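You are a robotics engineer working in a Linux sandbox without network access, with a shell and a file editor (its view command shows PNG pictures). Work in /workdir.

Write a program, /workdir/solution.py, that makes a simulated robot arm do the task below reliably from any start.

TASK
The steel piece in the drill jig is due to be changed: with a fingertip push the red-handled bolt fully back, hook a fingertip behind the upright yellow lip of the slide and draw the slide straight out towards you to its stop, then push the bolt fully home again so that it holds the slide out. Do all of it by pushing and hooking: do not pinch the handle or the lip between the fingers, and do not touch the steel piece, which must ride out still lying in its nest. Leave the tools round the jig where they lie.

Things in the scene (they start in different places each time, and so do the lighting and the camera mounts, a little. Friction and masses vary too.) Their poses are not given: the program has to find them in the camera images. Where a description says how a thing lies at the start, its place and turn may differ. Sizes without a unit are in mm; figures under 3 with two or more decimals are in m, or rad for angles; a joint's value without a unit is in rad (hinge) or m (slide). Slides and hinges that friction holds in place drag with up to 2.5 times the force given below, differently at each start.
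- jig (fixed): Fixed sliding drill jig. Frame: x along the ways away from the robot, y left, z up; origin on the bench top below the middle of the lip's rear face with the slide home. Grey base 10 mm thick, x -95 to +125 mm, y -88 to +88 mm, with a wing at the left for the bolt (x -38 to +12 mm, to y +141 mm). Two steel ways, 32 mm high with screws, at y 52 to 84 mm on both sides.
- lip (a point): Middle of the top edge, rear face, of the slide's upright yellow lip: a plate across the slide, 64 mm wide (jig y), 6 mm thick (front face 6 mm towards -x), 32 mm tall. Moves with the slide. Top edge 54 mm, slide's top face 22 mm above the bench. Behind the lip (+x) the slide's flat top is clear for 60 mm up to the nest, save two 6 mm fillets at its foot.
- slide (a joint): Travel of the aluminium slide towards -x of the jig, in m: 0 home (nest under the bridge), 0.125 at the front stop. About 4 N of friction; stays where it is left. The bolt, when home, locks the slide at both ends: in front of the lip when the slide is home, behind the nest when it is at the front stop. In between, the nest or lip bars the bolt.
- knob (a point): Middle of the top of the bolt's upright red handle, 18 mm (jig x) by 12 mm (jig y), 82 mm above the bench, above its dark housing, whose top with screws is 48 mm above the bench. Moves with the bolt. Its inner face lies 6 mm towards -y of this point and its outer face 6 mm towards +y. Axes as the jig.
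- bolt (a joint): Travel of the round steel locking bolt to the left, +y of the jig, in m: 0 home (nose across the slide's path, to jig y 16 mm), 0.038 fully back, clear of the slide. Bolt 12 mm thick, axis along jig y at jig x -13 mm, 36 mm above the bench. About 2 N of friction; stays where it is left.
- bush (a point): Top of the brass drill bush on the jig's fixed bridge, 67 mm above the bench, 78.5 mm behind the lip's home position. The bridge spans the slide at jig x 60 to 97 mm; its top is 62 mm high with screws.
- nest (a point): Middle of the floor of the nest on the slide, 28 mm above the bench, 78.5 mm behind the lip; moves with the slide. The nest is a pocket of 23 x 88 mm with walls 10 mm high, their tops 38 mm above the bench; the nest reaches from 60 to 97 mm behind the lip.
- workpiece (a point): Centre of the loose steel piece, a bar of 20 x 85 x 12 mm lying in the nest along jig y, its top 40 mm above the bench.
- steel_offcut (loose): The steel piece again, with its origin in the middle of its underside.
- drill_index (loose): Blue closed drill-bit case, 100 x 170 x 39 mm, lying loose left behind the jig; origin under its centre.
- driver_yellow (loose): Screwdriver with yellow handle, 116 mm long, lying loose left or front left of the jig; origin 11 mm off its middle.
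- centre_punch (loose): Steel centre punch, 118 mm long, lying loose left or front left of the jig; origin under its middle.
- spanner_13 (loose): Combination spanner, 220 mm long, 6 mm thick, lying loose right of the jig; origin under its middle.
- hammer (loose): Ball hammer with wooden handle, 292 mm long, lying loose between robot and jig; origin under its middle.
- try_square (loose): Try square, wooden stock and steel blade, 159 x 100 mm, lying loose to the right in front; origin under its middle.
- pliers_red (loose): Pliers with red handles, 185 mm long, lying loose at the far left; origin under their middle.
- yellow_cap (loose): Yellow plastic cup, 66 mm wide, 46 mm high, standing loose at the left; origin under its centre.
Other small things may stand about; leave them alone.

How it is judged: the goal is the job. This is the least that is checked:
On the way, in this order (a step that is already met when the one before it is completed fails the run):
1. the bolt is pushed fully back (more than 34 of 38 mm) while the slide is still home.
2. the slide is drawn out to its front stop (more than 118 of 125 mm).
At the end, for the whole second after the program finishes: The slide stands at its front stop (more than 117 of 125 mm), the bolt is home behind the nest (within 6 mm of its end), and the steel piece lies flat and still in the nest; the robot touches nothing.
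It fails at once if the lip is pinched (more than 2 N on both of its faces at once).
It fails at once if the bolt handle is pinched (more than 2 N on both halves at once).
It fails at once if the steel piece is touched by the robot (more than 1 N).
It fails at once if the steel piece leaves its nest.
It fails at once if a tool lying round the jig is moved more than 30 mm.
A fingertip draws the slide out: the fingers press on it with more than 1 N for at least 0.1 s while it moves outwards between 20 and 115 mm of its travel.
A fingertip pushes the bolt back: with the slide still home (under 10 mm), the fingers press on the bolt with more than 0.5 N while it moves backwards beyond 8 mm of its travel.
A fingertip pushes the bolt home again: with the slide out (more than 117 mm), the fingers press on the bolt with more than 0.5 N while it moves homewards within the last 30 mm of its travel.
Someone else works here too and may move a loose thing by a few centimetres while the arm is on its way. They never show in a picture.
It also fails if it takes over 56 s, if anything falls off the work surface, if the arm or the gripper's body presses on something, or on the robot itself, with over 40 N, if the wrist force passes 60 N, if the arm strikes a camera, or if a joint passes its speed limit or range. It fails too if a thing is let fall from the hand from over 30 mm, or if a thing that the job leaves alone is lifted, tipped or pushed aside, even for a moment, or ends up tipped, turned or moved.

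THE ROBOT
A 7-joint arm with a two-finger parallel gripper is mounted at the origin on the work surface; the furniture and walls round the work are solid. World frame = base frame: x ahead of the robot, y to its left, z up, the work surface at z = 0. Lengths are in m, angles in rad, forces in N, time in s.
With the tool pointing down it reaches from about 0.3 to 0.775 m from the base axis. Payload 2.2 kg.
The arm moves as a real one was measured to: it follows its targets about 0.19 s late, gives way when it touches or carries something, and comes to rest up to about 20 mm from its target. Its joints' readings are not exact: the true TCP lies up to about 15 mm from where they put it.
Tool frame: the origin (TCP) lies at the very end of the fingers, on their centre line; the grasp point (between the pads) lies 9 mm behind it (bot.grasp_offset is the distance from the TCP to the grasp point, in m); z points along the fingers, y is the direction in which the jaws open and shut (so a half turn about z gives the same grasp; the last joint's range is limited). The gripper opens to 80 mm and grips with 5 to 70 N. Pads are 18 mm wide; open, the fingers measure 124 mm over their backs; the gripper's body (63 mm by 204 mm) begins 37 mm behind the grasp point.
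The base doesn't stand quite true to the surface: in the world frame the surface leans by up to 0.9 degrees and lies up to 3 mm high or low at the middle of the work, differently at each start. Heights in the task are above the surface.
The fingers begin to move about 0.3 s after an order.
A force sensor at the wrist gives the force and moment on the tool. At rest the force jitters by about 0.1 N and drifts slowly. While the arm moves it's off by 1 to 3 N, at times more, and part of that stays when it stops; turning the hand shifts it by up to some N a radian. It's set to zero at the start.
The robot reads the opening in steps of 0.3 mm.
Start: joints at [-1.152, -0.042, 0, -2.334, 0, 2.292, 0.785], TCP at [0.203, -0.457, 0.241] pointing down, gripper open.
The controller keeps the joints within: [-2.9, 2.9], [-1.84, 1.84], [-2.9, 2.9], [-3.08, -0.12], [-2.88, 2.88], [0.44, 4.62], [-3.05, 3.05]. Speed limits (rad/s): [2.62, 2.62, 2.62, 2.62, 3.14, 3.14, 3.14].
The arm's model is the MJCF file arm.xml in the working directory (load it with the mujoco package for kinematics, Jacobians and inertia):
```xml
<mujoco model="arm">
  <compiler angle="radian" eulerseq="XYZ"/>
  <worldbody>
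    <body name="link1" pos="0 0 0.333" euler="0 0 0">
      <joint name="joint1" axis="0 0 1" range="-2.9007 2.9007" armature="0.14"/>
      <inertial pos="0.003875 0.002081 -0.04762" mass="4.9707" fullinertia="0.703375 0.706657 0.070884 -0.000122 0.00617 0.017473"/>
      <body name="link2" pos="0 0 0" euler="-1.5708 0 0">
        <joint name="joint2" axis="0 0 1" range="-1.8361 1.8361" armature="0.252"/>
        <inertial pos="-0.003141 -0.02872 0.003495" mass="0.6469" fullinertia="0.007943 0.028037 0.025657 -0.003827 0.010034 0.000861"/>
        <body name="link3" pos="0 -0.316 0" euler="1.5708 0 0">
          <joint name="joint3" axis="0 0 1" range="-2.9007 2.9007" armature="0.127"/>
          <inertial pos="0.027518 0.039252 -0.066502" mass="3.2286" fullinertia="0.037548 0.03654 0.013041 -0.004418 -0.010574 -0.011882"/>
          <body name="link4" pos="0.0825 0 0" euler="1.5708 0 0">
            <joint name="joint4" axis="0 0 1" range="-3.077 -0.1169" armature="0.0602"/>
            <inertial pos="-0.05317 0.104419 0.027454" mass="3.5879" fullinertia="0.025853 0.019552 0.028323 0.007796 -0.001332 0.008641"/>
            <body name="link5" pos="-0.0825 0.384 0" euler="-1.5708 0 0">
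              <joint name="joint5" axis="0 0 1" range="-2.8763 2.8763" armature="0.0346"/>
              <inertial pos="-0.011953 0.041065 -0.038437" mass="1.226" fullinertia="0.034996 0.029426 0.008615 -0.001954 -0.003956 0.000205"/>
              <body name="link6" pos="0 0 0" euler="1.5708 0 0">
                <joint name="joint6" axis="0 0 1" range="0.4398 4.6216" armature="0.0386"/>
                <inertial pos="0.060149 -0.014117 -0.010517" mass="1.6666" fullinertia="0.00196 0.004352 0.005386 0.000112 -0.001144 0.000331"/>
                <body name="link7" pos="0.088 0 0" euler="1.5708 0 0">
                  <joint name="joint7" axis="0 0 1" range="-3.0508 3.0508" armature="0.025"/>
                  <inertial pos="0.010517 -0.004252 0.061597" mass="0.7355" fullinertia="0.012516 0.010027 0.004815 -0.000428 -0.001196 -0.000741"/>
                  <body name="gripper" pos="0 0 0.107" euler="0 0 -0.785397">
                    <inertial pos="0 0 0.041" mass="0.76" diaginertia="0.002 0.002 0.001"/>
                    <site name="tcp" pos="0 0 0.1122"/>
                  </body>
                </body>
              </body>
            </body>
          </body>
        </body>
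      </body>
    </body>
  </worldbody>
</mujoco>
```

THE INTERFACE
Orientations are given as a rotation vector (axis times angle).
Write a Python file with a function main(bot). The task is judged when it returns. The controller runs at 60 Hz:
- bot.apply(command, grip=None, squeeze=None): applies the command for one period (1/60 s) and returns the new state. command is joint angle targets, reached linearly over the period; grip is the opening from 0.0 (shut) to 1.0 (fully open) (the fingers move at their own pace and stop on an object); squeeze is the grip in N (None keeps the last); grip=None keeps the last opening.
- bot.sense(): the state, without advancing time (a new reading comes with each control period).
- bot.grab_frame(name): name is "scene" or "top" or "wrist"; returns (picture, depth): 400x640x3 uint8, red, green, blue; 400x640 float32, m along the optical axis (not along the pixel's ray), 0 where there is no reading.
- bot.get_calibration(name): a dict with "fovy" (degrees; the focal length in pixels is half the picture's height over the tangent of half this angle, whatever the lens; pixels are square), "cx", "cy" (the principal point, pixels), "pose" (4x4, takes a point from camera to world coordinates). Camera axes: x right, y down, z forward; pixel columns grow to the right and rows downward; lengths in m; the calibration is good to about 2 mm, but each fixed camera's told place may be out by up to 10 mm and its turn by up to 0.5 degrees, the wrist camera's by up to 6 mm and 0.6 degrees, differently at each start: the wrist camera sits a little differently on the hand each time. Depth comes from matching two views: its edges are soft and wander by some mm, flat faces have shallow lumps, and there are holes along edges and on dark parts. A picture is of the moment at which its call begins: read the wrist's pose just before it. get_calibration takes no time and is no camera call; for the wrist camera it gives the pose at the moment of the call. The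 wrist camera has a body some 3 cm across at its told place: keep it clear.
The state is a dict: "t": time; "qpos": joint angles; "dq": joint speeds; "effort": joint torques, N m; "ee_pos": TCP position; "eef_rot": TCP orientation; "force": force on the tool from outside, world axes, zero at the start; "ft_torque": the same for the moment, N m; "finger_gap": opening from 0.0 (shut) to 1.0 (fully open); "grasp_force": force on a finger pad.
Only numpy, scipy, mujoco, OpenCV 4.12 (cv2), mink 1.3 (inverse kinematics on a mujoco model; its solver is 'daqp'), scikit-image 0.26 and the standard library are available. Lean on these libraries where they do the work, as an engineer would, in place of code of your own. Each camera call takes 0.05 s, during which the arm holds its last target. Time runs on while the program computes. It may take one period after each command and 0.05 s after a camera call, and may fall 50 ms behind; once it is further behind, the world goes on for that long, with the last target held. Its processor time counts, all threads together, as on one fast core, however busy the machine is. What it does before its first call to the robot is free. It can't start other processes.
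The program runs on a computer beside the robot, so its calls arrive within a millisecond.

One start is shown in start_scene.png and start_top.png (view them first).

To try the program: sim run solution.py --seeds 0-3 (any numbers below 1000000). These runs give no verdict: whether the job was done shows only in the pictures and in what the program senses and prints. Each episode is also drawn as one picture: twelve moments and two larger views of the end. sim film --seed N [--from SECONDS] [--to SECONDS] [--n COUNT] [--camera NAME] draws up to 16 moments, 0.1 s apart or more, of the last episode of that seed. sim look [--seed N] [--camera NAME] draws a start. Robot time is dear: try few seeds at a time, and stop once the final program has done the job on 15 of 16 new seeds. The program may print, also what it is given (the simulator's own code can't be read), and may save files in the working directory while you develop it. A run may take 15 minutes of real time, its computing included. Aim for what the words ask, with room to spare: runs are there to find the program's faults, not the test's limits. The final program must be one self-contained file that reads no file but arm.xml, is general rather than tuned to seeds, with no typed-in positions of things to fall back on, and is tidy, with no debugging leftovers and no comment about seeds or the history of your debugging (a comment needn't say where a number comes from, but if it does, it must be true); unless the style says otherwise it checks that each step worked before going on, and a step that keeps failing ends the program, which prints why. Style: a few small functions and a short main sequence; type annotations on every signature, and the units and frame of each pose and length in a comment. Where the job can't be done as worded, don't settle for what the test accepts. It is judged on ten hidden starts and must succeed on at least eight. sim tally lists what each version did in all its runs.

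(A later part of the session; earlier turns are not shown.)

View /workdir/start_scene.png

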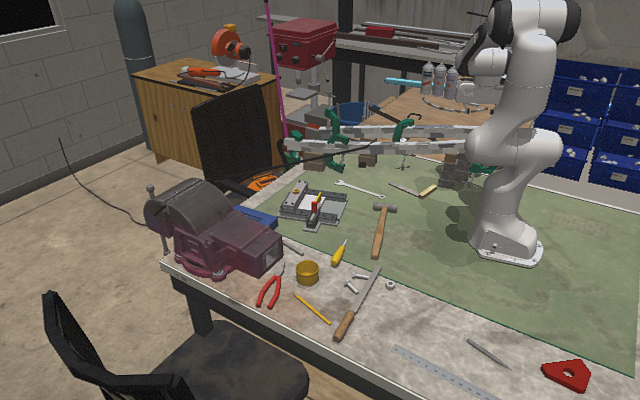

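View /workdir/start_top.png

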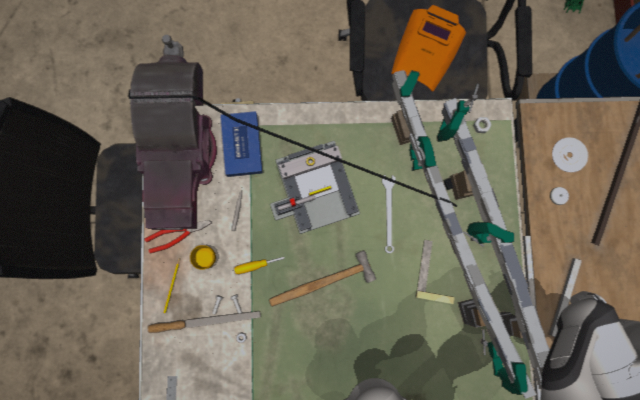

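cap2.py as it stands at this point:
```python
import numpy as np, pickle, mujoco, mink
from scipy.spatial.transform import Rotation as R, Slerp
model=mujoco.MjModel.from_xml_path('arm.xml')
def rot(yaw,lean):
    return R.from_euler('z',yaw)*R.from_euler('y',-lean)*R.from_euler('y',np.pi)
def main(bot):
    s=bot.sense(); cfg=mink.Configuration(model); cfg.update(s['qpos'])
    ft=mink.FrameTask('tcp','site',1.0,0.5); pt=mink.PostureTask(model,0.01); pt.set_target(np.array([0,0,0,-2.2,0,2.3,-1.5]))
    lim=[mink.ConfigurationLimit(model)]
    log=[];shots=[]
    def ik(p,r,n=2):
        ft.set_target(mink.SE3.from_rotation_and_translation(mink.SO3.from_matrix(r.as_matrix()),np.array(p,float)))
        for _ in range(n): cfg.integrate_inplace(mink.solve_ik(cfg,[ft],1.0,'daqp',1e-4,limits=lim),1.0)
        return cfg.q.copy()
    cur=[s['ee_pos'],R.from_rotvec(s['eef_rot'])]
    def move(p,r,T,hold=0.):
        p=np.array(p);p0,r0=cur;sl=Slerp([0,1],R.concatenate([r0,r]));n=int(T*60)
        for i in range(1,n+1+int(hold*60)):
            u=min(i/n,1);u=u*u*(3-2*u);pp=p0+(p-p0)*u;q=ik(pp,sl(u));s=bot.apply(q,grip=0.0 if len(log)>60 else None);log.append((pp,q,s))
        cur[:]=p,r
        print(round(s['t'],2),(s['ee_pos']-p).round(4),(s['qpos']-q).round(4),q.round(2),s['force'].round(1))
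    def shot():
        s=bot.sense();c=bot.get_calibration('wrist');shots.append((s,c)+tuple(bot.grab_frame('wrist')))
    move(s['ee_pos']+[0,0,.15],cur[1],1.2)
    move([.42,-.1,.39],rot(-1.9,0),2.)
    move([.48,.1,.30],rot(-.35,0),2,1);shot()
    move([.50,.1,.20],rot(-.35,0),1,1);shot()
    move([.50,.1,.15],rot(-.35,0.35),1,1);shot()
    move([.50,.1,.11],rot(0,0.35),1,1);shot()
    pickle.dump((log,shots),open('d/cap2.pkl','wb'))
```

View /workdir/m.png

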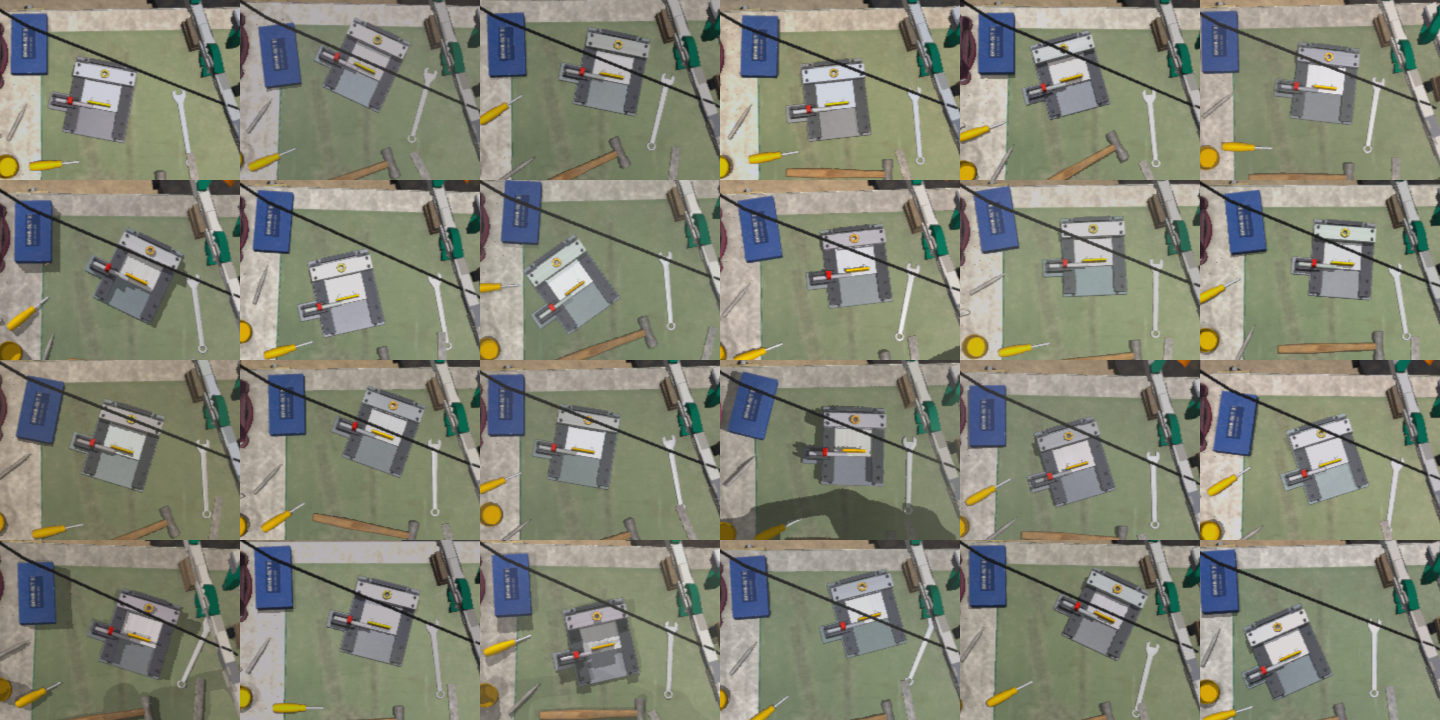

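```bash
cd /workdir; python - <<'E'
s=open('cap2.py').read()
i=s.index("    move([.50,.1,.20]")
s=s[:i]+'''    move([.58,.1,.16],rot(-.35,0),1.5,1);shot()
    f0=bot.sense()['force'].copy()
    for i in range(300):
        p=np.array([.58+i*.1/300,.1,.16]);q=ik(p,cur[1]);s=bot.apply(q);log.append((p,q,s))
        if i%20==0: print(p.round(3),s['ee_pos'].round(4),(s['force']-f0).round(1))
        if i%100==0: shot()
        if np.linalg.norm(s['force']-f0)>5: print('contact',s['ee_pos'],s['force']-f0);break
    shot();cur[0]=p
    move([.56,.1,.16],cur[1],1.5,.5)
    pickle.dump((log,shots),open('d/cap3.pkl','wb'))
'''
open('cap3.py','w').write(s)
E
sim run cap3.py --seeds 1; python -c "
import pickle,cv2,numpy as np
l,sh=pickle.load(open('d/cap3.pkl','rb'));ims=[s[2][...,::-1] for s in sh][-4:]
cv2.imwrite('m.png',np.vstack([np.hstack(ims[:2]),np.hstack(ims[2:])]))"
```

View /workdir/m.png

```text
seed 1: ran (17.3 s)
  peaks (forces smoothed over 0.04 s; joint_speed as a share of its limit): {'wrist_N': 0.94, 'joint_speed': 0.36}
  printed:
    1.2 [ 0.0011 -0.0026 -0.0171] [ 0.      0.0107 -0.     -0.0347 -0.      0.0547  0.    ] [-1.15 -0.18  0.   -2.1   0.    1.91  0.79] [-0.   0.2  0.3]
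    3.2 [-0.0099 -0.0085 -0.0058] [-0.0156 -0.0195 -0.0021 -0.0312 -0.013   0.0095  0.0683] [-0.47 -0.41  0.21 -2.3   0.09  1.9  -0.76] [ 0.2  4.1 -0.7]
    6.2 [-0.0057 -0.0015 -0.0054] [-0.0043 -0.0012  0.0004 -0.0115  0.0124 -0.0085  0.0094] [-0.12 -0.16  0.32 -2.29  0.06  2.14 -1.84] [-3.   1.8  0.4]
    8.75 [-0.0057 -0.0011 -0.0047] [-0.0173  0.0023  0.0134 -0.0088  0.018  -0.007  -0.0292] [-0.1   0.34  0.28 -2.07 -0.14  2.39 -1.74] [-2.9  1.7  0.3]
    [0.58 0.1  0.16] [0.5743 0.0989 0.1553] [ 0.  -0.1  0.2]
    [0.587 0.1   0.16 ] [0.5764 0.0987 0.1567] [0.2 0.1 0.3]
    [0.593 0.1   0.16 ] [0.5834 0.0987 0.1572] [-0.2  0.1 -0. ]
    [0.6  0.1  0.16] [0.591  0.0991 0.1564] [ 0.2 -0.1  0.1]
    [0.607 0.1   0.16 ] [0.5986 0.0994 0.156 ] [0.2 0.  0.5]
    [0.613 0.1   0.16 ] [0.6057 0.0996 0.1557] [ 0.2 -0.1 -0.2]
    [0.62 0.1  0.16] [0.6124 0.0997 0.1557] [0.3 0.2 0.1]
    [0.627 0.1   0.16 ] [0.6189 0.0997 0.1559] [0.2 0.1 0.2]
    [0.633 0.1   0.16 ] [0.6256 0.0998 0.1558] [0.1 0.  0.1]
    [0.64 0.1  0.16] [0.6322 0.0998 0.1558] [-0.   0.1  0.1]
    [0.647 0.1   0.16 ] [0.6388 0.0999 0.1558] [0.  0.3 0.1]
    [0.653 0.1   0.16 ] [0.6456 0.1    0.1557] [-0.1  0.1  0.5]
    [0.66 0.1  0.16] [0.6521 0.1    0.1558] [0.1 0.2 0.2]
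    [0.667 0.1   0.16 ] [0.6587 0.1    0.1557] [0.2 0.4 0.2]
    [0.673 0.1   0.16 ] [0.6654 0.1001 0.1558] [ 0.1 -0.2 -0.2]
    16.0 [ 0.0043 -0.0012 -0.0081] [ 0.0132  0.0335 -0.014   0.0321 -0.0132 -0.0218 -0.0142] [-0.11  0.29  0.29 -2.14 -0.12  2.42 -1.74] [-2.9  1.7  0. ]
seed 1 drawn, picture: /workdir/pics/film_3_1.png
1 run
```

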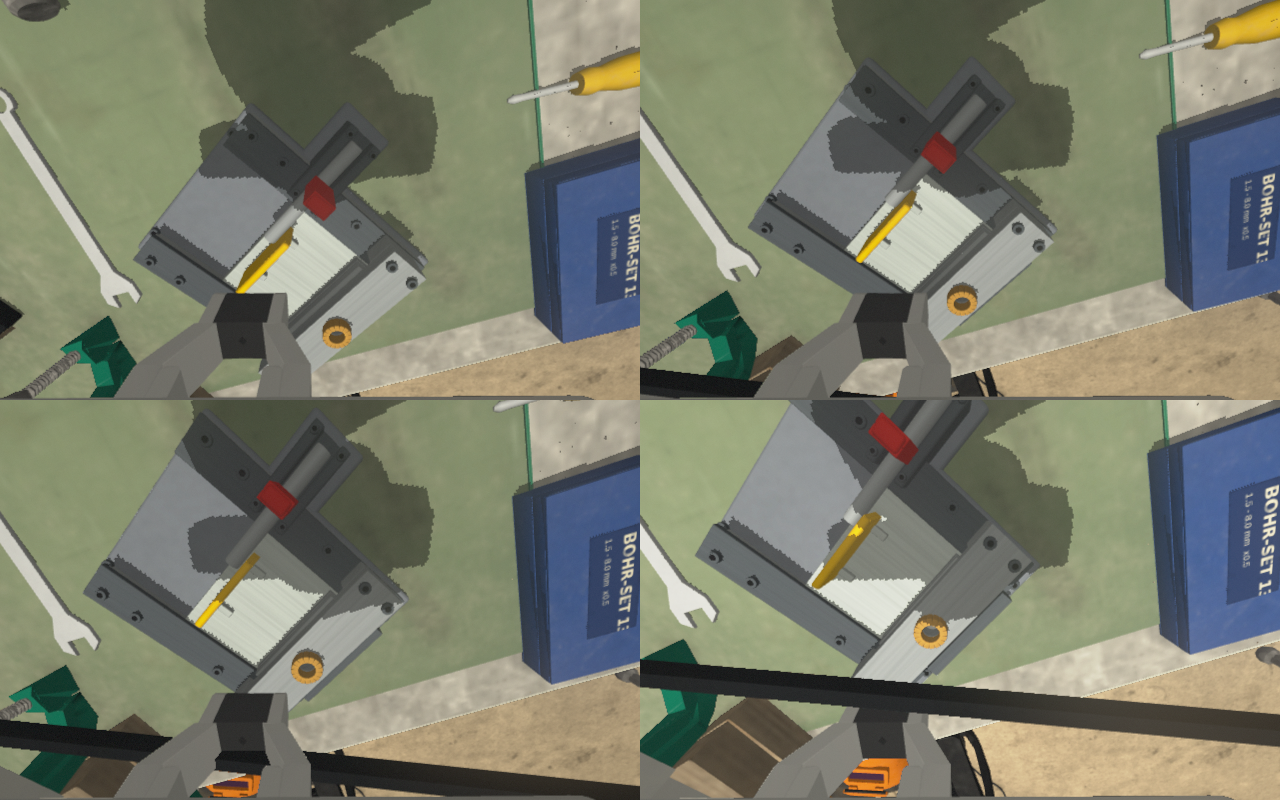

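```bash
cd /workdir; cat > solution.py <<'E'
"""Unlock the drill jig, draw its slide out and lock it there, all with the shut fingertips.

Units: m, rad, N, s. Frames:
  world  the robot's base frame, as the joint readings give it;
  tool   origin at the TCP, z along the fingers, the wrist camera on the +x side;
  jig    x along the ways away from the robot, y left, z up; origin on the bench below the
         middle of the lip's rear face with the slide home.
The hand points down with its camera towards the robot. Its "heading" is the world azimuth of
tool -x, so a hand that is square to the jig has the jig's yaw as its heading.
"""
from collections import deque
from dataclasses import dataclass
from typing import Any, Callable

import cv2
import mink
import mujoco
import numpy as np
from scipy.optimize import least_squares
from scipy.spatial.transform import Rotation

Array = np.ndarray
X, Y, Z = np.eye(3)

# The jig: points and half sizes in m, jig frame, with slide and bolt home.
SLIDE_TRAVEL, BOLT_TRAVEL = 0.125, 0.038
LIP_TOP, LIP_HALF = np.array([-0.003, 0.0, 0.054]), np.array([0.003, 0.032, 0.016])
KNOB_TOP, KNOB_HALF = np.array([-0.013, 0.075, 0.082]), np.array([0.009, 0.006, 0.022])
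BUSH_TOP, BUSH_RADIUS = np.array([0.0785, 0.0, 0.067]), 0.011
PIECE_TOP, PIECE_HALF = np.array([0.0785, 0.0, 0.040]), np.array([0.010, 0.0425, 0.006])

# The shut fingers: half thickness in m along tool x and, at the pads' upper end, along tool y.
FINGER_HALF_X, FINGER_HALF_Y = 0.009, 0.0145

# TCP places in m, jig frame.
FAR_VIEW = np.array([-0.03, -0.035, 0.21])
NEAR_VIEW = np.array([-0.02, -0.035, 0.15])
CROSSING_HEIGHT = 0.105    # above everything on the jig
KNOB_PUSH_HEIGHT = 0.065   # midway between the housing's top and the handle's top
LIP_HOOK_HEIGHT = 0.038    # midway between the slide's top and the lip's top
LIP_HOOK_Y = -0.006        # keeps the end of the gripper's body clear of the drawn-back handle
GAP = 0.011                # m, between finger and face while the finger comes down
TRANSIT_HEIGHT = 0.39      # m, world z, above the clutter on the bench

PERIOD = 1 / 60            # s
LAG_STEPS = 11             # periods by which the arm follows its targets
TRIM_GAIN = 2.5            # 1/s, integral action against joint friction and load
TRIM_LIMIT = 0.15          # rad
MAX_TURN = 0.45            # rad, heading minus bearing from the base that joint 7's range allows
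BUMP_FORCE = 9.0           # N, ends a move that should touch nothing
BOLT_STOP_FORCE = 10.0     # N, well above the bolt's greatest drag of 5 N
SLIDE_STOP_FORCE = 16.0    # N, well above the slide's greatest drag of 10 N
END_TOLERANCE = 0.003      # m, within which a travel seen by the camera counts as at its end
ATTEMPTS = 3
LAST_STROKE_TIME = 46.0    # s, after which no stroke can be finished in time


class StepFailed(Exception):
    """A step cannot be completed; the message says why."""


@dataclass
class Jig:
    """The jig as last seen."""
    origin: Array          # m, world frame
    axes: Array            # 3x3, jig frame to world frame
    bolt: float = 0.0      # m, travel
    slide: float = 0.0     # m, travel

    @property
    def yaw(self) -> float:
        """World azimuth of jig x (rad)."""
        return float(np.arctan2(self.axes[1, 0], self.axes[0, 0]))

    def to_world(self, points: Array) -> Array:
        """Jig frame to world frame (m)."""
        return points @ self.axes.T + self.origin

    def to_jig(self, points: Array) -> Array:
        """World frame to jig frame (m)."""
        return (points - self.origin) @ self.axes


@dataclass
class View:
    """One picture, pixel by pixel."""
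    hsv: Array             # OpenCV hue, saturation and value
    eye: Array             # m, world frame, the camera's place
    rays: Array            # world frame, scaled to unit depth
    points: Array          # m, world frame, NaN without a depth reading


class Arm:
    """Straight-line motion of the down-pointing hand, held on its path by integral action."""

    def __init__(self, bot: Any) -> None:
        model = mujoco.MjModel.from_xml_path("arm.xml")
        self.bot = bot
        self.state = bot.sense()
        self.config = mink.Configuration(model, self.state["qpos"].copy())
        self.tcp_task = mink.FrameTask("tcp", "site", position_cost=1.0, orientation_cost=0.5)
        self.elbow_task = mink.PostureTask(model, cost=[0, 0, 0.02, 0, 0, 0, 0])
        self.elbow_task.set_target(np.zeros(7))
        self.limits = [mink.ConfigurationLimit(model, min_distance_from_limits=0.05)]
        self.joint_range = model.jnt_range + [0.02, -0.02]                    # rad
        self.history = deque([self.config.q] * LAG_STEPS, maxlen=LAG_STEPS)   # rad
        self.trim = np.zeros(7)                                               # rad
        self.grip = 1.0
        self.target = self.state["ee_pos"].copy()                             # m, world frame
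        tool_x = Rotation.from_rotvec(self.state["eef_rot"]).apply(X)
        self.heading = np.arctan2(tool_x[1], tool_x[0]) - np.pi               # rad

    def step(self, target: Array, heading: float) -> None:
        """Aim the TCP at `target` (m, world frame) and `heading` (rad) for one period."""
        turn = mink.SO3.from_z_radians(heading) @ mink.SO3.from_y_radians(np.pi)
        self.tcp_task.set_target(mink.SE3.from_rotation_and_translation(turn, target))
        velocity = mink.solve_ik(self.config, [self.tcp_task, self.elbow_task], PERIOD, "daqp",
                                 damping=1e-5, limits=self.limits)
        self.config.integrate_inplace(velocity, PERIOD)
        self.history.append(self.config.q)
        self.trim += TRIM_GAIN * PERIOD * (self.history[0] - self.state["qpos"])
        self.trim = np.clip(self.trim, -TRIM_LIMIT, TRIM_LIMIT)
        command = np.clip(self.config.q + self.trim, *self.joint_range.T)
        self.state = self.bot.apply(command, grip=self.grip, squeeze=20.0)
        self.target, self.heading = target, heading

    def move(self, goal: Array, duration: float, heading: float | None = None,
             tolerance: float = np.inf, force_limit: float = BUMP_FORCE) -> bool:
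        """Go to `goal` (m, world frame) and `heading` (rad) in `duration` (s), then wait up to
        1.5 s to come within `tolerance` (m). False if the force changes by `force_limit` (N)."""
        start, start_heading, start_force = self.target, self.heading, self.state["force"]
        turn = 0.0 if heading is None else heading - start_heading
        for time in np.arange(PERIOD, duration + 1.5, PERIOD):
            share = (1 - np.cos(np.pi * min(time / duration, 1.0))) / 2
            self.step(start + share * (goal - start), start_heading + share * turn)
            if np.linalg.norm(self.state["force"] - start_force) > force_limit:
                return False
            if time >= duration and np.linalg.norm(self.state["ee_pos"] - goal) < tolerance:
                break
        return True

    def travel(self, goal: Array, duration: float, heading: float | None = None,
               tolerance: float = np.inf) -> None:
        """`move` through free space, where any contact ends the job."""
        if not self.move(goal, duration, heading, tolerance):
            raise StepFailed(f"the hand met something at {self.state['ee_pos'].round(3)} m")

    def push(self, direction: Array, distance: float, stop_force: float) -> None:
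        """Push along the unit vector `direction` (world frame) to a stop expected `distance`
        (m) ahead, until the finger feels `stop_force` (N); then back off the face."""
        start, free_trim = self.target, self.trim.copy()
        start_force = self.state["force"]
        along, speed = 0.0, 0.0    # m, m/s
        while along < distance + 0.03:
            wanted = 0.02 if along < GAP + 0.008 or along > distance - 0.006 else 0.05
            speed += np.clip(wanted - speed, -0.2 * PERIOD, 0.2 * PERIOD)
            along += speed * PERIOD
            self.step(start + along * direction, self.heading)
            if (start_force - self.state["force"]) @ direction > stop_force:
                break
        reached = (self.state["ee_pos"] - start) @ direction
        self.trim = free_trim
        self.move(start + (reached - GAP) * direction, 0.6, tolerance=0.005, force_limit=np.inf)


def grab(bot: Any, camera: str, shift: Array = np.zeros(3)) -> View:
    """Take a picture; `shift` (m, world frame) corrects the camera's told place."""
    calibration = bot.get_calibration(camera)
    picture, depth = bot.grab_frame(camera)
    pose = np.asarray(calibration["pose"])
    focal = depth.shape[0] / 2 / np.tan(np.radians(calibration["fovy"]) / 2)
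    rows, cols = np.indices(depth.shape)
    rays = np.dstack([(cols - calibration["cx"]) / focal, (rows - calibration["cy"]) / focal,
                      np.ones(depth.shape)]) @ pose[:3, :3].T
    eye = pose[:3, 3] + shift
    points = eye + rays * np.where(depth > 0, depth, np.nan)[..., None]
    return View(cv2.cvtColor(picture, cv2.COLOR_RGB2HSV), eye, rays, points)


def colour_masks(view: View) -> tuple[Array, Array]:
    """The red pixels, and the yellow or brass ones."""
    hue, saturation, value = np.moveaxis(view.hsv, -1, 0)
    red = ((hue < 7) | (hue > 172)) & (saturation > 140) & (value > 40)
    yellow = (hue > 12) & (hue < 33) & (saturation > 125) & (value > 50)
    return red, yellow


def rays_at_height(view: View, mask: Array, height: float) -> Array:
    """Where the masked pixels' rays reach world z = `height` (m, world frame)."""
    rays = view.rays[mask]
    return view.eye + rays * (height - view.eye[2]) / rays[:, 2:]


def find_jig(bot: Any) -> Jig:
    """Rough pose from above: the small red spot with lip and bush where they belong."""
    view = grab(bot, "top")
    red, yellow = colour_masks(view)
    lip_points = rays_at_height(view, yellow, LIP_TOP[2])
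    bush_points = rays_at_height(view, yellow, BUSH_TOP[2])
    count, labels = cv2.connectedComponents(cv2.dilate(red.astype(np.uint8), np.ones((3, 3))))
    best_score, best = 0, None
    for label in range(1, count):
        spot = rays_at_height(view, red & (labels == label), KNOB_TOP[2])
        knob = spot.mean(axis=0)
        if len(spot) < 5 or np.ptp(spot, axis=0).max() > 0.035 or np.linalg.norm(knob) > 0.85:
            continue
        near = np.linalg.norm(lip_points - knob, axis=1) < 0.15
        for yaw in np.radians(np.arange(-70, 71, 2)):
            axes = Rotation.from_euler("z", yaw).as_matrix()
            jig = Jig(knob - axes @ KNOB_TOP, axes)
            on_lip = (np.abs(jig.to_jig(lip_points[near]) - LIP_TOP) < LIP_HALF + 0.003).all(axis=1)
            on_bush = np.linalg.norm(jig.to_jig(bush_points[near]) - BUSH_TOP, axis=1) < 0.014
            clutter = near.sum() - (on_lip | on_bush).sum()
            score = on_lip.sum() + on_bush.sum() - 0.05 * clutter
            if score > best_score:
                best_score, best = score, jig
    if best_score < 20:
        raise StepFailed("the top camera does not show the jig's handle, lip and bush")
    return best


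def find_camera_shift(bot: Any) -> Array:
    """The wrist camera's mounting error (m, tool frame), from where it sees the shut pads."""
    state = bot.sense()
    view = grab(bot, "wrist")
    tool_axes = Rotation.from_rotvec(state["eef_rot"]).as_matrix()
    points = (view.points - state["ee_pos"]) @ tool_axes
    tips = (np.abs(points - [0.005, 0.0, -0.008]) < [0.015, 0.022, 0.018]).all(axis=-1)
    if tips.sum() < 500:
        raise StepFailed("the wrist camera does not show the fingertips")
    value = view.hsv[..., 2]
    pads = tips & (value <= cv2.threshold(value[tips], 0, 255, cv2.THRESH_OTSU)[0])
    pads = cv2.morphologyEx(pads.astype(np.uint8), cv2.MORPH_OPEN, np.ones((3, 3))) > 0
    # The pads' side faces the camera; its far edge is the end of the fingers.
    eye, rays = (view.eye - state["ee_pos"]) @ tool_axes, view.rays[pads] @ tool_axes
    side_x = np.percentile(points[pads][:, 0], 75)
    on_side = eye + rays * (side_x - eye[0]) / rays[:, :1]
    end_z = np.percentile(on_side[:, 2], 99.5)
    band = np.abs(on_side[:, 2] - (end_z - 0.008)) < 0.005
    seen = np.array([np.median(points[pads][band, 0]), np.median(on_side[band, 1]), end_z])
    shift = FINGER_HALF_X * X - seen
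    if not np.linalg.norm(shift) < 0.012:
        raise StepFailed("the fingertips are not where the wrist camera should see them")
    return shift


def bench_tilt(view: View, jig: Jig) -> Rotation:
    """The turn from world z to the normal of the bench round the jig."""
    points = view.points[::8, ::8].reshape(-1, 3) - jig.origin
    points = points[(np.abs(points) < [0.25, 0.17, 0.04]).all(axis=1)]
    points[:, 2] -= np.percentile(points[:, 2], 25)
    slope = least_squares(lambda p: points[:, :2] @ p[:2] + p[2] - points[:, 2], np.zeros(3),
                          loss="cauchy", f_scale=0.001).x
    return Rotation.from_rotvec([slope[1], -slope[0], 0.0])


def box_distance(points: Array, top: Array, half: Array) -> Array:
    """Signed distance (m) to a box given by the middle of its top and its half size."""
    excess = np.abs(points - top + half[2] * Z) - half
    return np.linalg.norm(np.maximum(excess, 0), axis=1) + np.minimum(excess.max(axis=1), 0)


def part_distances(jig: Jig, knob: Array, lip: Array, bush: Array) -> list[Array]:
    """Distances (m) of three sets of points (m, world frame) from the jig's matching parts."""
    bush = jig.to_jig(bush) - BUSH_TOP
    return [box_distance(jig.to_jig(knob), KNOB_TOP + jig.bolt * Y, KNOB_HALF),
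            box_distance(jig.to_jig(lip), LIP_TOP - jig.slide * X, LIP_HALF),
            np.maximum(np.hypot(bush[:, 0], bush[:, 1]) - BUSH_RADIUS, bush[:, 2])]


def fit_jig(view: View, rough: Jig) -> Jig:
    """Fit pose and both travels to the handle, lip and bush in a wrist picture."""
    seen = np.isfinite(view.points[..., 0])
    red, yellow = (view.points[seen & (cv2.erode(mask.astype(np.uint8), np.ones((2, 2))) > 0)]
                   for mask in colour_masks(view))
    knob = red[(np.abs(rough.to_jig(red) - KNOB_TOP - 0.02 * Y) < [0.05, 0.07, 0.05]).all(axis=1)]
    if len(knob) < 40:
        raise StepFailed("the wrist camera does not show the red handle")
    # The handle settles jig x and z whatever the travels are; lip and bush lie on the centre line.
    local = rough.to_jig(knob)
    drift = np.array([np.median(local[:, 0]), 0.0, np.percentile(local[:, 2], 95)]) - KNOB_TOP * (X + Z)
    local = rough.to_jig(yellow) - drift
    central = np.abs(local[:, 1]) < 0.07
    on_lip = central & (np.abs(local[:, [0, 2]] - [-0.06, 0.05]) < [0.085, 0.014]).all(axis=1)
    on_bush = central & (np.abs(local[:, [0, 2]] - BUSH_TOP[[0, 2]]) < [0.03, 0.015]).all(axis=1)
    if on_lip.sum() < 40 or on_bush.sum() < 15:
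        raise StepFailed("the wrist camera does not show the lip and the bush")
    drift[1] = np.median(local[on_bush, 1])
    bolt = np.median(rough.to_jig(knob)[:, 1]) - drift[1] - KNOB_TOP[1]
    slide = LIP_TOP[0] - np.median(local[on_lip, 0])
    parts = [part[::1 + len(part) // 300] for part in (knob, yellow[on_lip], yellow[on_bush])]
    tilt = bench_tilt(view, rough)

    def model(p: Array) -> Jig:
        return Jig(p[:3], (tilt * Rotation.from_euler("z", p[3])).as_matrix(), p[4], p[5])

    fit = least_squares(lambda p: np.concatenate(part_distances(model(p), *parts)),
                        [*rough.to_world(drift), rough.yaw, bolt, slide], loss="soft_l1",
                        f_scale=0.001, x_scale=[1, 1, 1, 10, 1, 1], max_nfev=40)
    jig = model(fit.x)
    if max(np.median(np.abs(d)) for d in part_distances(jig, *parts)) > 0.003:
        raise StepFailed("handle, lip and bush do not fit the jig's shape")
    return jig
E
cat > off.py <<'E'
import pickle,numpy as np,time,solution as S
np.set_printoptions(suppress=True,precision=4,linewidth=200)
class B:
    def __init__(s,st,c,im,d): s.a=st,c,im,d
    def sense(s): return s.a[0]
    def get_calibration(s,n): return s.a[1]
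    def grab_frame(s,n): return s.a[2:]
if __name__=='__main__':
    o=pickle.load(open('d/cap.pkl','rb'))
    t=time.time();j=S.find_jig(B(o['s'],*o['top']));print(j.origin,j.yaw,time.time()-t)
    for sh in pickle.load(open('d/cap2.pkl','rb'))[1]+pickle.load(open('d/cap3.pkl','rb'))[1]:
        b=B(*sh)
        try:
            sft=S.find_camera_shift(b);print('shift',sft)
            t=time.time();v=S.grab(b,'wrist',S.Rotation.from_rotvec(sh[0]['eef_rot']).apply(sft));k=S.fit_jig(v,j)
            print(k.origin,round(k.yaw,4),k.axes[:,2],np.array([k.bolt,k.slide]),round(time.time()-t,3))
            r,y=S.colour_masks(v);L=k.to_jig(v.points[y]);L=L[(abs(L-S.BUSH_TOP)<.02).all(1)]-S.BUSH_TOP
            print('   bush',np.percentile(L,[2,50,98],axis=0).ravel())
            L=k.to_jig(v.points.reshape(-1,3));print('   bench',np.median(L[(abs(L-[-.13,0,0])<[.02,.05,.02]).all(1),2]),'slide',np.median(L[(abs(L-[.03,0,.022])<[.015,.03,.02]).all(1),2]))
        except S.StepFailed as e: print(e)
E
python off.py 2>&1 | grep -v -i warn
```

```text
[ 0.5952  0.0862 -0.    ] 0.4886921905584123 0.11918115615844727
shift [0.0028 0.004  0.0058]
[0.6208 0.0636 0.0068] 0.5012 [-0.0134  0.0103  0.9999] [ 0.0049 -0.    ] 0.064
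   bush [-0.0116 -0.01   -0.0062 -0.002   0.0004 -0.0011  0.0118  0.0114  0.0012]
   bench 0.0025478434322439092 slide 0.02289686319526327
shift [0.0028 0.0041 0.0059]
[0.6187 0.066  0.0059] 0.4935 [-0.0143  0.0093  0.9999] [0.004 0.   ] 0.062
   bush [-0.0116 -0.0103 -0.0076 -0.0022  0.0002 -0.0015  0.0115  0.0111  0.0008]
   bench 0.0023333282618014563 slide 0.022622531018757108
shift [0.0028 0.004  0.006 ]
[0.6169 0.0709 0.0053] 0.4927 [-0.0139 -0.0016  0.9999] [0.0032 0.0052] 0.067
   bush [-0.0113 -0.0124 -0.0077 -0.0047  0.0025 -0.0022  0.0114  0.0112  0.0008]
   bench 0.0025708845895763147 slide 0.022522087313910002
shift [0.0028 0.0039 0.006 ]
the wrist camera does not show the lip and the bush
shift [0.0028 0.004  0.0058]
[0.6208 0.0636 0.0068] 0.5012 [-0.0134  0.0103  0.9999] [ 0.0049 -0.    ] 0.062
   bush [-0.0116 -0.01   -0.0062 -0.002   0.0004 -0.0011  0.0118  0.0114  0.0012]
   bench 0.0025478434322439092 slide 0.02289686319526327
shift [0.0027 0.004  0.0059]
[0.617  0.0665 0.0042] 0.4881 [-0.0147  0.0096  0.9998] [ 0.0032 -0.001 ] 0.099
   bush [-0.0119 -0.0116 -0.007  -0.0012  0.0007 -0.0012  0.0108  0.0111  0.0009]
   bench 0.0023165853114823724 slide 0.022431931353169322
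shift [0.0028 0.004  0.0058]
[0.6171 0.0667 0.0043] 0.4863 [-0.0144  0.0096  0.9998] [ 0.0032 -0.0006] 0.056
   bush [-0.0122 -0.0117 -0.0073 -0.0016  0.0007 -0.0011  0.0126  0.0112  0.0009]
   bench 0.0022674062739188546 slide 0.022421756782064255
shift [0.0028 0.0041 0.0058]
[0.6178 0.0658 0.0041] 0.503 [-0.0135  0.0096  0.9999] [ 0.0044 -0.0005] 0.052
   bush [-0.0115 -0.0112 -0.0068 -0.0015  0.0006 -0.0009  0.0102  0.0115  0.0011]
   bench 0.0018752943891849265 slide 0.022231277668726904
shift [0.0027 0.0041 0.0058]
[0.6177 0.0658 0.0036] 0.4999 [-0.0135  0.0103  0.9999] [0.0039 0.0005] 0.069
   bush [-0.0116 -0.011  -0.0064 -0.001   0.0001 -0.0007  0.0108  0.011   0.001 ]
   bench 0.0019183156012691125 slide 0.022185660684982244
shift [0.0025 0.004  0.0098]
[ 0.6188  0.0656 -0.0009] 0.5023 [-0.014   0.0117  0.9998] [0.0045 0.0006] 0.097
   bush [-0.0117 -0.0108 -0.0066 -0.0008 -0.0004 -0.0005  0.0096  0.0108  0.0012]
   bench 0.001857623955065301 slide 0.02214400149383908
```

```bash
cd /workdir; sed -i 's/-0.013, 0.075, 0.082/-0.013, 0.078, 0.082/' solution.py; cat >> solution.py <<'E'


def hand_heading(jig: Jig) -> float:
    """The heading (rad) as nearly square to the jig as joint 7 allows over the whole job."""
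    front = jig.to_world(-SLIDE_TRAVEL * X)
    return min(jig.yaw, float(np.arctan2(front[1], front[0])) + MAX_TURN)


def look(arm: Arm, jig: Jig, camera_shift: Array, place: Array = NEAR_VIEW) -> tuple[Jig, View]:
    """Measure the jig from `place` (m, jig frame); `camera_shift` is in m, tool frame."""
    goal = jig.to_world(place)
    arm.travel(goal, 0.5 + np.linalg.norm(goal - arm.target) / 0.2, hand_heading(jig), 0.008)
    for attempt in range(ATTEMPTS):
        view = grab(arm.bot, "wrist", Rotation.from_rotvec(arm.state["eef_rot"]).apply(camera_shift))
        try:
            return fit_jig(view, jig), view
        except StepFailed:
            if attempt == ATTEMPTS - 1:
                raise
            arm.travel(arm.target + jig.axes @ [-0.005, -0.012, 0.02], 0.7, tolerance=0.008)


def stroke(arm: Arm, jig: Jig, contact: Array, direction: Array, travel: float,
           stop_force: float) -> None:
    """Lower the finger beside a face, push it `travel` (m) along `direction` to its stop and
    rise again. `contact` is the TCP's place at first touch (m); both are in the jig frame."""
    beside = contact - GAP * direction
    above = jig.to_world(np.array([*beside[:2], CROSSING_HEIGHT]))
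    arm.travel(above, 0.5 + np.linalg.norm(above - arm.target) / 0.2, tolerance=0.003)
    if arm.move(jig.to_world(beside), 1.2, tolerance=0.003, force_limit=4.0):
        arm.push(jig.axes @ direction, GAP + travel, stop_force)
    else:
        print("The finger met something on its way down.")
    rise = CROSSING_HEIGHT - jig.to_jig(arm.target)[2]
    arm.move(arm.target + rise * jig.axes[:, 2], 0.8, force_limit=np.inf)


def push_bolt(arm: Arm, jig: Jig, goal: float) -> None:
    """Push the handle until the bolt reaches the end of its travel at `goal` (m)."""
    direction = np.sign(goal - jig.bolt) * Y
    contact = KNOB_TOP + jig.bolt * Y - (KNOB_HALF[1] + FINGER_HALF_Y) * direction
    contact[2] = KNOB_PUSH_HEIGHT
    stroke(arm, jig, contact, direction, abs(goal - jig.bolt), BOLT_STOP_FORCE)


def draw_slide(arm: Arm, jig: Jig, goal: float) -> None:
    """Hook the lip from behind and draw the slide to its front stop at `goal` (m)."""
    contact = np.array([FINGER_HALF_X - jig.slide, LIP_HOOK_Y, LIP_HOOK_HEIGHT])
    stroke(arm, jig, contact, -X, goal - jig.slide, SLIDE_STOP_FORCE)


def drive(arm: Arm, jig: Jig, camera_shift: Array, action: Callable[[Arm, Jig, float], None],
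          joint: str, goal: float) -> tuple[Jig, View]:
    """Repeat `action` until the camera sees `joint` ("bolt" or "slide") at `goal` (m)."""
    for _ in range(ATTEMPTS):
        if arm.state["t"] > LAST_STROKE_TIME:
            raise StepFailed(f"no time is left to move the {joint}")
        action(arm, jig, goal)
        jig, view = look(arm, jig, camera_shift)
        print(f"{arm.state['t']:.1f} s: bolt at {jig.bolt * 1e3:.1f} mm, slide at {jig.slide * 1e3:.1f} mm")
        if abs(getattr(jig, joint) - goal) < END_TOLERANCE:
            return jig, view
    raise StepFailed(f"the {joint} does not reach {goal * 1e3:.0f} mm")


def approach(arm: Arm, jig: Jig) -> None:
    """Rise clear of the clutter, shut the fingers and cross to above the jig."""
    arm.travel(np.array([*arm.target[:2], TRANSIT_HEIGHT]), 1.2)
    arm.grip = 0.0
    above = np.array([*jig.to_world(FAR_VIEW)[:2], TRANSIT_HEIGHT])
    arm.move(above, 3.2, hand_heading(jig), force_limit=np.inf)
    if arm.state["finger_gap"] > 0.03:
        raise StepFailed("the fingers did not shut")


def check_result(jig: Jig, view: View) -> None:
    """Confirm that the slide is still out and that the piece lies at its height in the nest."""
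    if abs(jig.slide - SLIDE_TRAVEL) > END_TOLERANCE:
        raise StepFailed("the slide has left its front stop")
    points = jig.to_jig(view.points.reshape(-1, 3)) - (PIECE_TOP - jig.slide * X)
    heights = points[(np.abs(points[:, :2]) < 0.7 * PIECE_HALF[:2]).all(axis=1), 2]
    if len(heights) < 50 or np.percentile(np.abs(heights), 75) > 0.004:
        raise StepFailed("the steel piece is not seen lying flat in its nest")


def main(bot: Any) -> None:
    """Find the jig, push the bolt back, draw the slide out and push the bolt home."""
    arm = Arm(bot)
    try:
        jig = find_jig(bot)
        approach(arm, jig)
        camera_shift = find_camera_shift(bot)
        jig, _ = look(arm, jig, camera_shift, FAR_VIEW)
        jig, _ = look(arm, jig, camera_shift)
        jig, _ = drive(arm, jig, camera_shift, push_bolt, "bolt", BOLT_TRAVEL)
        jig, _ = drive(arm, jig, camera_shift, draw_slide, "slide", SLIDE_TRAVEL)
        jig, view = drive(arm, jig, camera_shift, push_bolt, "bolt", 0.0)
        check_result(jig, view)
        print("Done: the slide is out and bolted, with the piece in its nest.")
    except StepFailed as reason:
        print(f"Stopped: {reason}.")
E
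cat > mk.sh <<'E'
cat solution.py - > dbg.py <<'F'

import pickle
_main=main; LOG=[]; EV=[]; SH=[]
def _wrap(name,f):
    def g(*a,**k):
        i=len(LOG); r=f(*a,**k); EV.append((name,i,len(LOG),r if isinstance(r,(np.ndarray,bool)) else (r.__dict__.copy() if isinstance(r,Jig) else None))); return r
    return g
for _n in ('fit_jig','find_jig','find_camera_shift'): globals()[_n]=_wrap(_n,globals()[_n])
Arm.move=_wrap('move',Arm.move); Arm.push=_wrap('push',Arm.push)
_step=Arm.step
def _s(self,t,h):
    _step(self,t,h); LOG.append((t,self.config.q,self.trim.copy(),self.state))
Arm.step=_s
class _B:
    def __init__(s,b): s.b=b
    def __getattr__(s,n): return getattr(s.b,n)
    def grab_frame(s,n):
        st,c=s.b.sense(),s.b.get_calibration(n); r=s.b.grab_frame(n); SH.append((st,c)+tuple(r)); return r
def main(bot):
    try: _main(_B(bot))
    finally:
        key='%08x'%(hash(float(bot.get_calibration('top')['cx']))&0xffffffff); print('key',key)
        pickle.dump((LOG,EV,SH),open(f'd/r_{key}.pkl','wb'))
F
E
cat > an.py <<'E'
import pickle,sys,numpy as np
from scipy.spatial.transform import Rotation as R
np.set_printoptions(suppress=True,precision=1,linewidth=200)
for key in [a for a in sys.argv[1:] if a[0]!='-']:
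    LOG,EV,SH=pickle.load(open(f'd/r_{key}.pkl','rb'));print('==',key,'q7min %.2f'%min(l[3]['qpos'][6] for l in LOG),'trim %.3f'%max(abs(l[2]).max() for l in LOG))
    J=None
    for n,i,k,r in EV:
        if n in('fit_jig','find_jig'):
            J=r;print(n,r['origin']*1e3,'yaw %.1f'%np.degrees(np.arctan2(r['axes'][1,0],r['axes'][0,0])),np.array([r['bolt'],r['slide']])*1e3)
        elif n=='find_camera_shift':print('shift',r*1e3)
        else:
            L=LOG[i:k];p=np.array([(l[3]['ee_pos']-J['origin'])@J['axes'] for l in L])*1e3;t=np.array([(l[0]-J['origin'])@J['axes'] for l in L])*1e3
            f=np.array([l[3]['force']@J['axes'] for l in L]);f-=f[0]
            if n=='move' and ('-v' in sys.argv or not r): print('  move t %.1f dur %.1f'%(L[-1][3]['t'],len(L)/60),r,'end',p[-1],'err',p[-1]-t[-1],'range',np.ptp(p,axis=0),'F %.1f'%np.linalg.norm(f,axis=1).max())
            if n=='push':
                print('  push dur %.1f'%(len(L)/60),'min',p.min(0),'max',p.max(0),'Fmax',abs(f).max(0))
                if '-p' in sys.argv:
                    for m in range(0,len(L),10): print('      ',t[m],p[m],f[m],np.degrees((R.from_rotvec(L[m][3]['eef_rot'])*R.from_rotvec(L[0][3]['eef_rot']).inv()).as_rotvec()))
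E
sh mk.sh; sim run dbg.py --seeds 1 | tee o.txt; python an.py -v -p $(awk '/key/{print $2}' o.txt)
```

```text
seed 1: ran (36.15 s, 0.07 s of it while the program computed)
  peaks (forces smoothed over 0.04 s; joint_speed as a share of its limit): {'wrist_N': 15.06, 'joint_speed': 0.54}
  printed:
    14.4 s: bolt at 37.9 mm, slide at -1.0 mm
    25.5 s: bolt at 37.5 mm, slide at 124.9 mm
    34.7 s: bolt at -0.2 mm, slide at 124.6 mm
    Done: the slide is out and bolted, with the piece in its nest.
    key 3b1c0132
seed 1 drawn, picture: /workdir/pics/film_4_1.png
1 run
== 3b1c0132 q7min -2.81 trim 0.091
find_jig [596.3  83.6  -0. ] yaw 28.0 [0. 0.]
  move t 1.2 dur 1.2 True end [-600.2 -286.   393.8] err [0.5 6.3 3.8] range [  0.7  10.2 156. ] F 2.2
  move t 4.5 dur 3.2 True end [-26.9 -35.7 388.8] err [ 3.1 -0.7 -1.2] range [573.4 251.9  15.2] F 6.2
shift [2.8 4.1 5.8]
  move t 5.9 dur 1.4 True end [-33.4 -34.6 210.4] err [-3.4  0.4  0.4] range [  9.4   2.6 179.6] F 2.1
fit_jig [618.6  65.8   4.5] yaw 27.6 [ 0.5 -1. ]
  move t 6.8 dur 0.8 True end [-25.9 -31.3 153.3] err [-5.9  3.7  3.3] range [16.2 19.1 49.5] F 1.7
fit_jig [617.4  65.7   3.7] yaw 27.7 [ 0.8 -1. ]
  move t 8.8 dur 1.9 True end [-15.3  47.  103.3] err [-2.3 -0.3 -1.7] range [15.  92.9 45.1] F 2.4
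  move t 10.0 dur 1.2 True end [-14.   48.   63.6] err [-1.   0.7 -1.4] range [ 1.8  1.6 40.9] F 1.0
  move t 12.5 dur 0.7 True end [-12.2  88.7  62.6] err [ 0.8  4.1 -2.4] range [1.1 6.7 2.7] F 4.6
  push dur 2.5 min [-13.9  47.6  61.6] max [-8.4 95.7 65.3] Fmax [ 4.2 10.1  6.4]
       [-13.   47.4  65. ] [-13.9  47.9  63.2] [0. 0. 0.] [0. 0. 0.]
       [-13.   50.1  65. ] [-12.4  47.6  61.7] [ 0.1 -0.1  0.4] [ 0.  -0.   0.1]
       [-13.   53.5  65. ] [-11.1  49.   62.3] [-0.1 -0.1  0.3] [ 0.1 -0.1  0.3]
       [-13.   56.8  65. ] [-10.2  51.9  62.3] [-0.  -0.2  0. ] [ 0.1 -0.1  0.5]
       [-13.   60.1  65. ] [-9.1 55.4 62.4] [-0.2 -0.1  0.4] [ 0.1 -0.1  0.9]
       [-13.   63.5  65. ] [-8.5 57.7 62.4] [-1.2 -2.1 -0. ] [ 0.1 -0.1  1.1]
       [-13.   66.9  65. ] [-8.5 57.8 62.3] [-0.6 -2.9  0.6] [ 0.1 -0.1  1.1]
       [-13.   73.6  65. ] [-8.6 60.2 62.4] [ 0.2 -3.3  0.2] [ 0.1 -0.2  1. ]
       [-13.  82.  65.] [-8.9 68.9 62.6] [ 1.2 -3.3 -0.3] [ 0.2 -0.3  0.6]
       [-13.   90.3  65. ] [-9.3 81.3 63.2] [ 1.  -3.5 -0.5] [ 0.2 -0.3  0.4]
       [-13.   95.6  65. ] [-10.5  92.4  64.6] [ 1.1 -2.7 -0.8] [ 0.2 -0.3  0.3]
       [-13.   96.7  65. ] [-11.4  95.4  65.3] [ 0.9 -4.4 -1.8] [ 0.1 -0.5  0.2]
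       [-13.   92.6  65. ] [-11.2  95.2  65.1] [-0.9 -1.6  2.2] [ 0.1 -0.5  0.2]
       [-13.   87.3  65. ] [-11.2  94.8  65. ] [0.1 0.1 0.6] [ 0.1 -0.5  0.3]
       [-13.   84.7  65. ] [-11.7  92.4  63.5] [-0.2  0.3 -0. ] [ 0.1 -0.4  0.4]
  move t 13.3 dur 0.8 True end [-7.1 81.6 97.8] err [ 5.9 -3.  -7.2] range [ 5.2  6.6 35.4] F 1.3
  move t 14.4 dur 1.1 True end [-24.8 -33.7 154.1] err [-4.8  1.3  4.1] range [ 18.7 115.3  54.7] F 1.9
fit_jig [617.5  65.3   3.5] yaw 28.0 [37.9 -1. ]
  move t 16.6 dur 2.1 True end [ 23.6  -7.5 105.1] err [ 2.6 -1.5  0.1] range [52.5 36.7 62. ] F 1.8
  move t 19.3 dur 2.7 True end [24.4 -7.  36.2] err [ 3.4 -1.  -1.8] range [11.2  4.7 71.8] F 1.1
  move t 23.7 dur 0.8 True end [-108.9   -4.7   40.6] err [-3.8  1.3  2.6] range [7.1 3.1 2.2] F 14.3
  push dur 4.4 min [-116.1   -7.8   34.9] max [24.4 -4.7 40.7] Fmax [18.5  6.9 11. ]
       [20.9 -6.  38. ] [24.4 -6.9 36.2] [0. 0. 0.] [0. 0. 0.]
       [18.2 -6.  38. ] [23.8 -6.7 35.9] [-0.2 -0.1 -0.1] [-0.   0.2  0. ]
       [14.8 -6.  38. ] [22.6 -6.7 35.4] [-0.   0.2  0.1] [-0.1  0.3 -0. ]
       [11.5 -6.  38. ] [18.5 -6.4 34.9] [ 0.3 -0.1 -0. ] [-0.1  0.6 -0.1]
       [ 8.2 -6.  38. ] [12.9 -6.3 35.9] [-0.3  0.5  0.1] [-0.1  1.  -0.3]
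       [ 4.8 -6.  38. ] [ 9.1 -6.1 37.5] [ 5.8 -0.1 -4.6] [-0.1  1.  -0.4]
       [ 1.4 -6.  38. ] [ 9.1 -6.1 37.5] [ 6.8 -0.1 -3.9] [-0.1  0.8 -0.4]
       [-5.3 -6.  38. ] [ 9.1 -6.1 37.5] [ 9.3 -1.2 -4.4] [-0.   0.1 -0.4]
       [-13.7  -6.   38. ] [ 4.6 -6.2 37.5] [ 9.6 -0.8 -3.8] [-0.  -0.2 -0.3]
       [-22.  -6.  38.] [-6.2 -6.3 37.6] [ 9.3 -0.9 -3.8] [-0.  -0.1 -0.1]
       [-30.3  -6.   38. ] [-19.2  -6.4  37.7] [ 9.4 -1.2 -4. ] [-0.1  0.2 -0. ]
       [-38.7  -6.   38. ] [-31.3  -6.6  37.7] [ 9.4 -1.3 -4.7] [-0.1  0.5  0. ]
       [-47.  -6.  38.] [-41.5  -6.7  37.8] [ 8.8 -1.9 -4.2] [-0.1  0.6  0. ]
       [-55.3  -6.   38. ] [-50.1  -6.8  37.8] [ 9.2 -2.2 -4.6] [-0.1  0.6  0. ]
       [-63.7  -6.   38. ] [-57.9  -6.9  37.9] [ 9.5 -2.5 -4.1] [-0.1  0.5  0. ]
       [-72.  -6.  38.] [-65.5  -7.   38. ] [ 9.5 -2.9 -3.8] [-0.1  0.5  0. ]
       [-80.3  -6.   38. ] [-73.3  -7.1  38. ] [ 9.  -3.4 -4.1] [-0.1  0.5  0. ]
       [-88.7  -6.   38. ] [-81.4  -7.2  38.1] [ 9.5 -3.6 -4.3] [-0.1  0.4  0. ]
       [-97.  -6.  38.] [-89.7  -7.3  38.1] [ 9.4 -4.6 -4.1] [-0.1  0.4  0. ]
       [-105.3   -6.    38. ] [-98.1  -7.4  38.2] [ 9.3 -4.8 -3.9] [-0.1  0.4  0. ]
       [-113.1   -6.    38. ] [-106.5   -7.5   38.2] [ 8.9 -5.2 -3.7] [-0.1  0.4  0. ]
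       [-117.   -6.   38.] [-114.4   -7.6   38.3] [ 9.1 -5.6 -4.1] [-0.1  0.4 -0. ]
       [-116.8   -6.    38. ] [-115.5   -7.8   38.7] [ 3.2 -0.4 -1.8] [-0.   0.   0.1]
       [-112.1   -6.    38. ] [-115.5   -7.8   38.7] [ 2.7 -0.2 -1.5] [-0.   0.   0.1]
       [-107.   -6.   38.] [-115.4   -7.6   38.8] [ 0.8 -0.2 -0.3] [-0.   0.2  0.1]
       [-105.1   -6.    38. ] [-114.3   -6.3   39.6] [-0.2  0.1 -0. ] [-0.   0.6  0.1]
       [-105.1   -6.    38. ] [-110.4   -5.    40.6] [-0.4  0.5  0.1] [-0.   0.7  0.1]
  move t 24.5 dur 0.8 True end [-97.  -10.4  95.4] err [ 8.1 -4.4 -9.6] range [11.6  5.7 55.9] F 1.9
  move t 25.5 dur 1.0 True end [-26.1 -31.4 152.8] err [-6.1  3.6  2.8] range [75.  24.2 54.8] F 2.0
fit_jig [618.   65.5   3.6] yaw 28.0 [ 37.5 124.9]
  move t 28.1 dur 2.6 True end [-14.9 147.7 106.9] err [-1.9  0.7  1.9] range [ 12.  186.9  44.9] F 1.7
  move t 29.4 dur 1.2 True end [-13.  146.8  64.3] err [-0.  -0.2 -0.7] range [ 1.9  0.9 42.4] F 1.0
  move t 32.5 dur 1.4 True end [-10.6 114.2  60.6] err [ 2.4 -0.2 -4.4] range [ 2.4 11.2  6. ] F 8.8
  push dur 3.1 min [-13.  103.4  60.3] max [-10.2 146.8  66.3] Fmax [ 3.1 13.8  5.3]
       [-13. 147.  65.] [-13.  146.8  64. ] [0. 0. 0.] [0. 0. 0.]
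       [-13.  144.2  65. ] [-12.4 146.6  62.2] [ 0.2 -0.3 -0.1] [ 0. -0. -0.]
       [-13.  140.9  65. ] [-11.6 144.9  62.8] [-0.1  2.  -0.4] [ 0.  -0.1 -0.2]
       [-13.  137.5  65. ] [-11.7 144.7  62.8] [-0.2  2.7 -0.2] [ 0.  -0.1 -0.2]
       [-13.  134.2  65. ] [-11.8 142.5  62.9] [ 0.4  2.9 -0.6] [ 0.  -0.1 -0.1]
       [-13.  130.9  65. ] [-11.8 136.8  63.4] [ 0.2  3.  -0.8] [ 0.1 -0.2  0.1]
       [-13.  127.5  65. ] [-11.9 130.6  63.9] [ 0.8  2.5 -0.4] [ 0.1 -0.3  0.2]
       [-13.  120.7  65. ] [-12.1 125.8  64.4] [ 0.5  2.6 -0.7] [ 0.1 -0.4  0.2]
       [-13.  112.4  65. ] [-12.2 120.4  64.9] [ 0.4  3.1 -0.6] [ 0.2 -0.5  0.3]
       [-13. 104.  65.] [-12.4 112.2  65.7] [ 0.1  2.7 -0.5] [ 0.2 -0.6  0.3]
       [-13.   98.7  65. ] [-12.7 103.4  66.3] [ 0.9 13.8  0.7] [ 0.3 -0.8  0.3]
       [-13.  101.5  65. ] [-12.5 104.1  66. ] [-2.4  3.8  3.7] [ 0.5 -0.7  0.4]
       [-13.  107.9  65. ] [-12.5 104.1  66. ] [-2.5  3.6  4. ] [ 0.5 -0.7  0.4]
       [-13.  113.4  65. ] [-12.1 104.5  65.5] [-0.9  0.6  2.2] [ 0.4 -0.6  0.4]
       [-13.  114.4  65. ] [-11.5 106.5  63.3] [-0.6 -0.5  0.2] [ 0.4 -0.5  0.6]
       [-13.  114.4  65. ] [-11.4 110.3  60.6] [-0.  -0.5  0.3] [ 0.4 -0.3  0.6]
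       [-13.  114.4  65. ] [-10.7 113.5  60.4] [-0.1 -0.4 -0. ] [ 0.4 -0.3  0.5]
       [-13.  114.4  65. ] [-10.2 114.8  60.5] [-0.1 -0.4  0. ] [ 0.3 -0.3  0.4]
       [-13.  114.4  65. ] [-10.5 114.6  60.6] [-0.  -0.3 -0.1] [ 0.2 -0.2  0.3]
  move t 33.3 dur 0.8 True end [ -7.9 113.7 103.9] err [ 5.1 -0.7 -1.1] range [ 3.1  0.4 43.3] F 1.4
  move t 34.7 dur 1.5 True end [-22.5 -36.9 157.2] err [-2.5 -1.9  7.2] range [ 18.  150.9  53.5] F 2.3
fit_jig [618.   65.2   3.5] yaw 28.0 [ -0.2 124.6]
```

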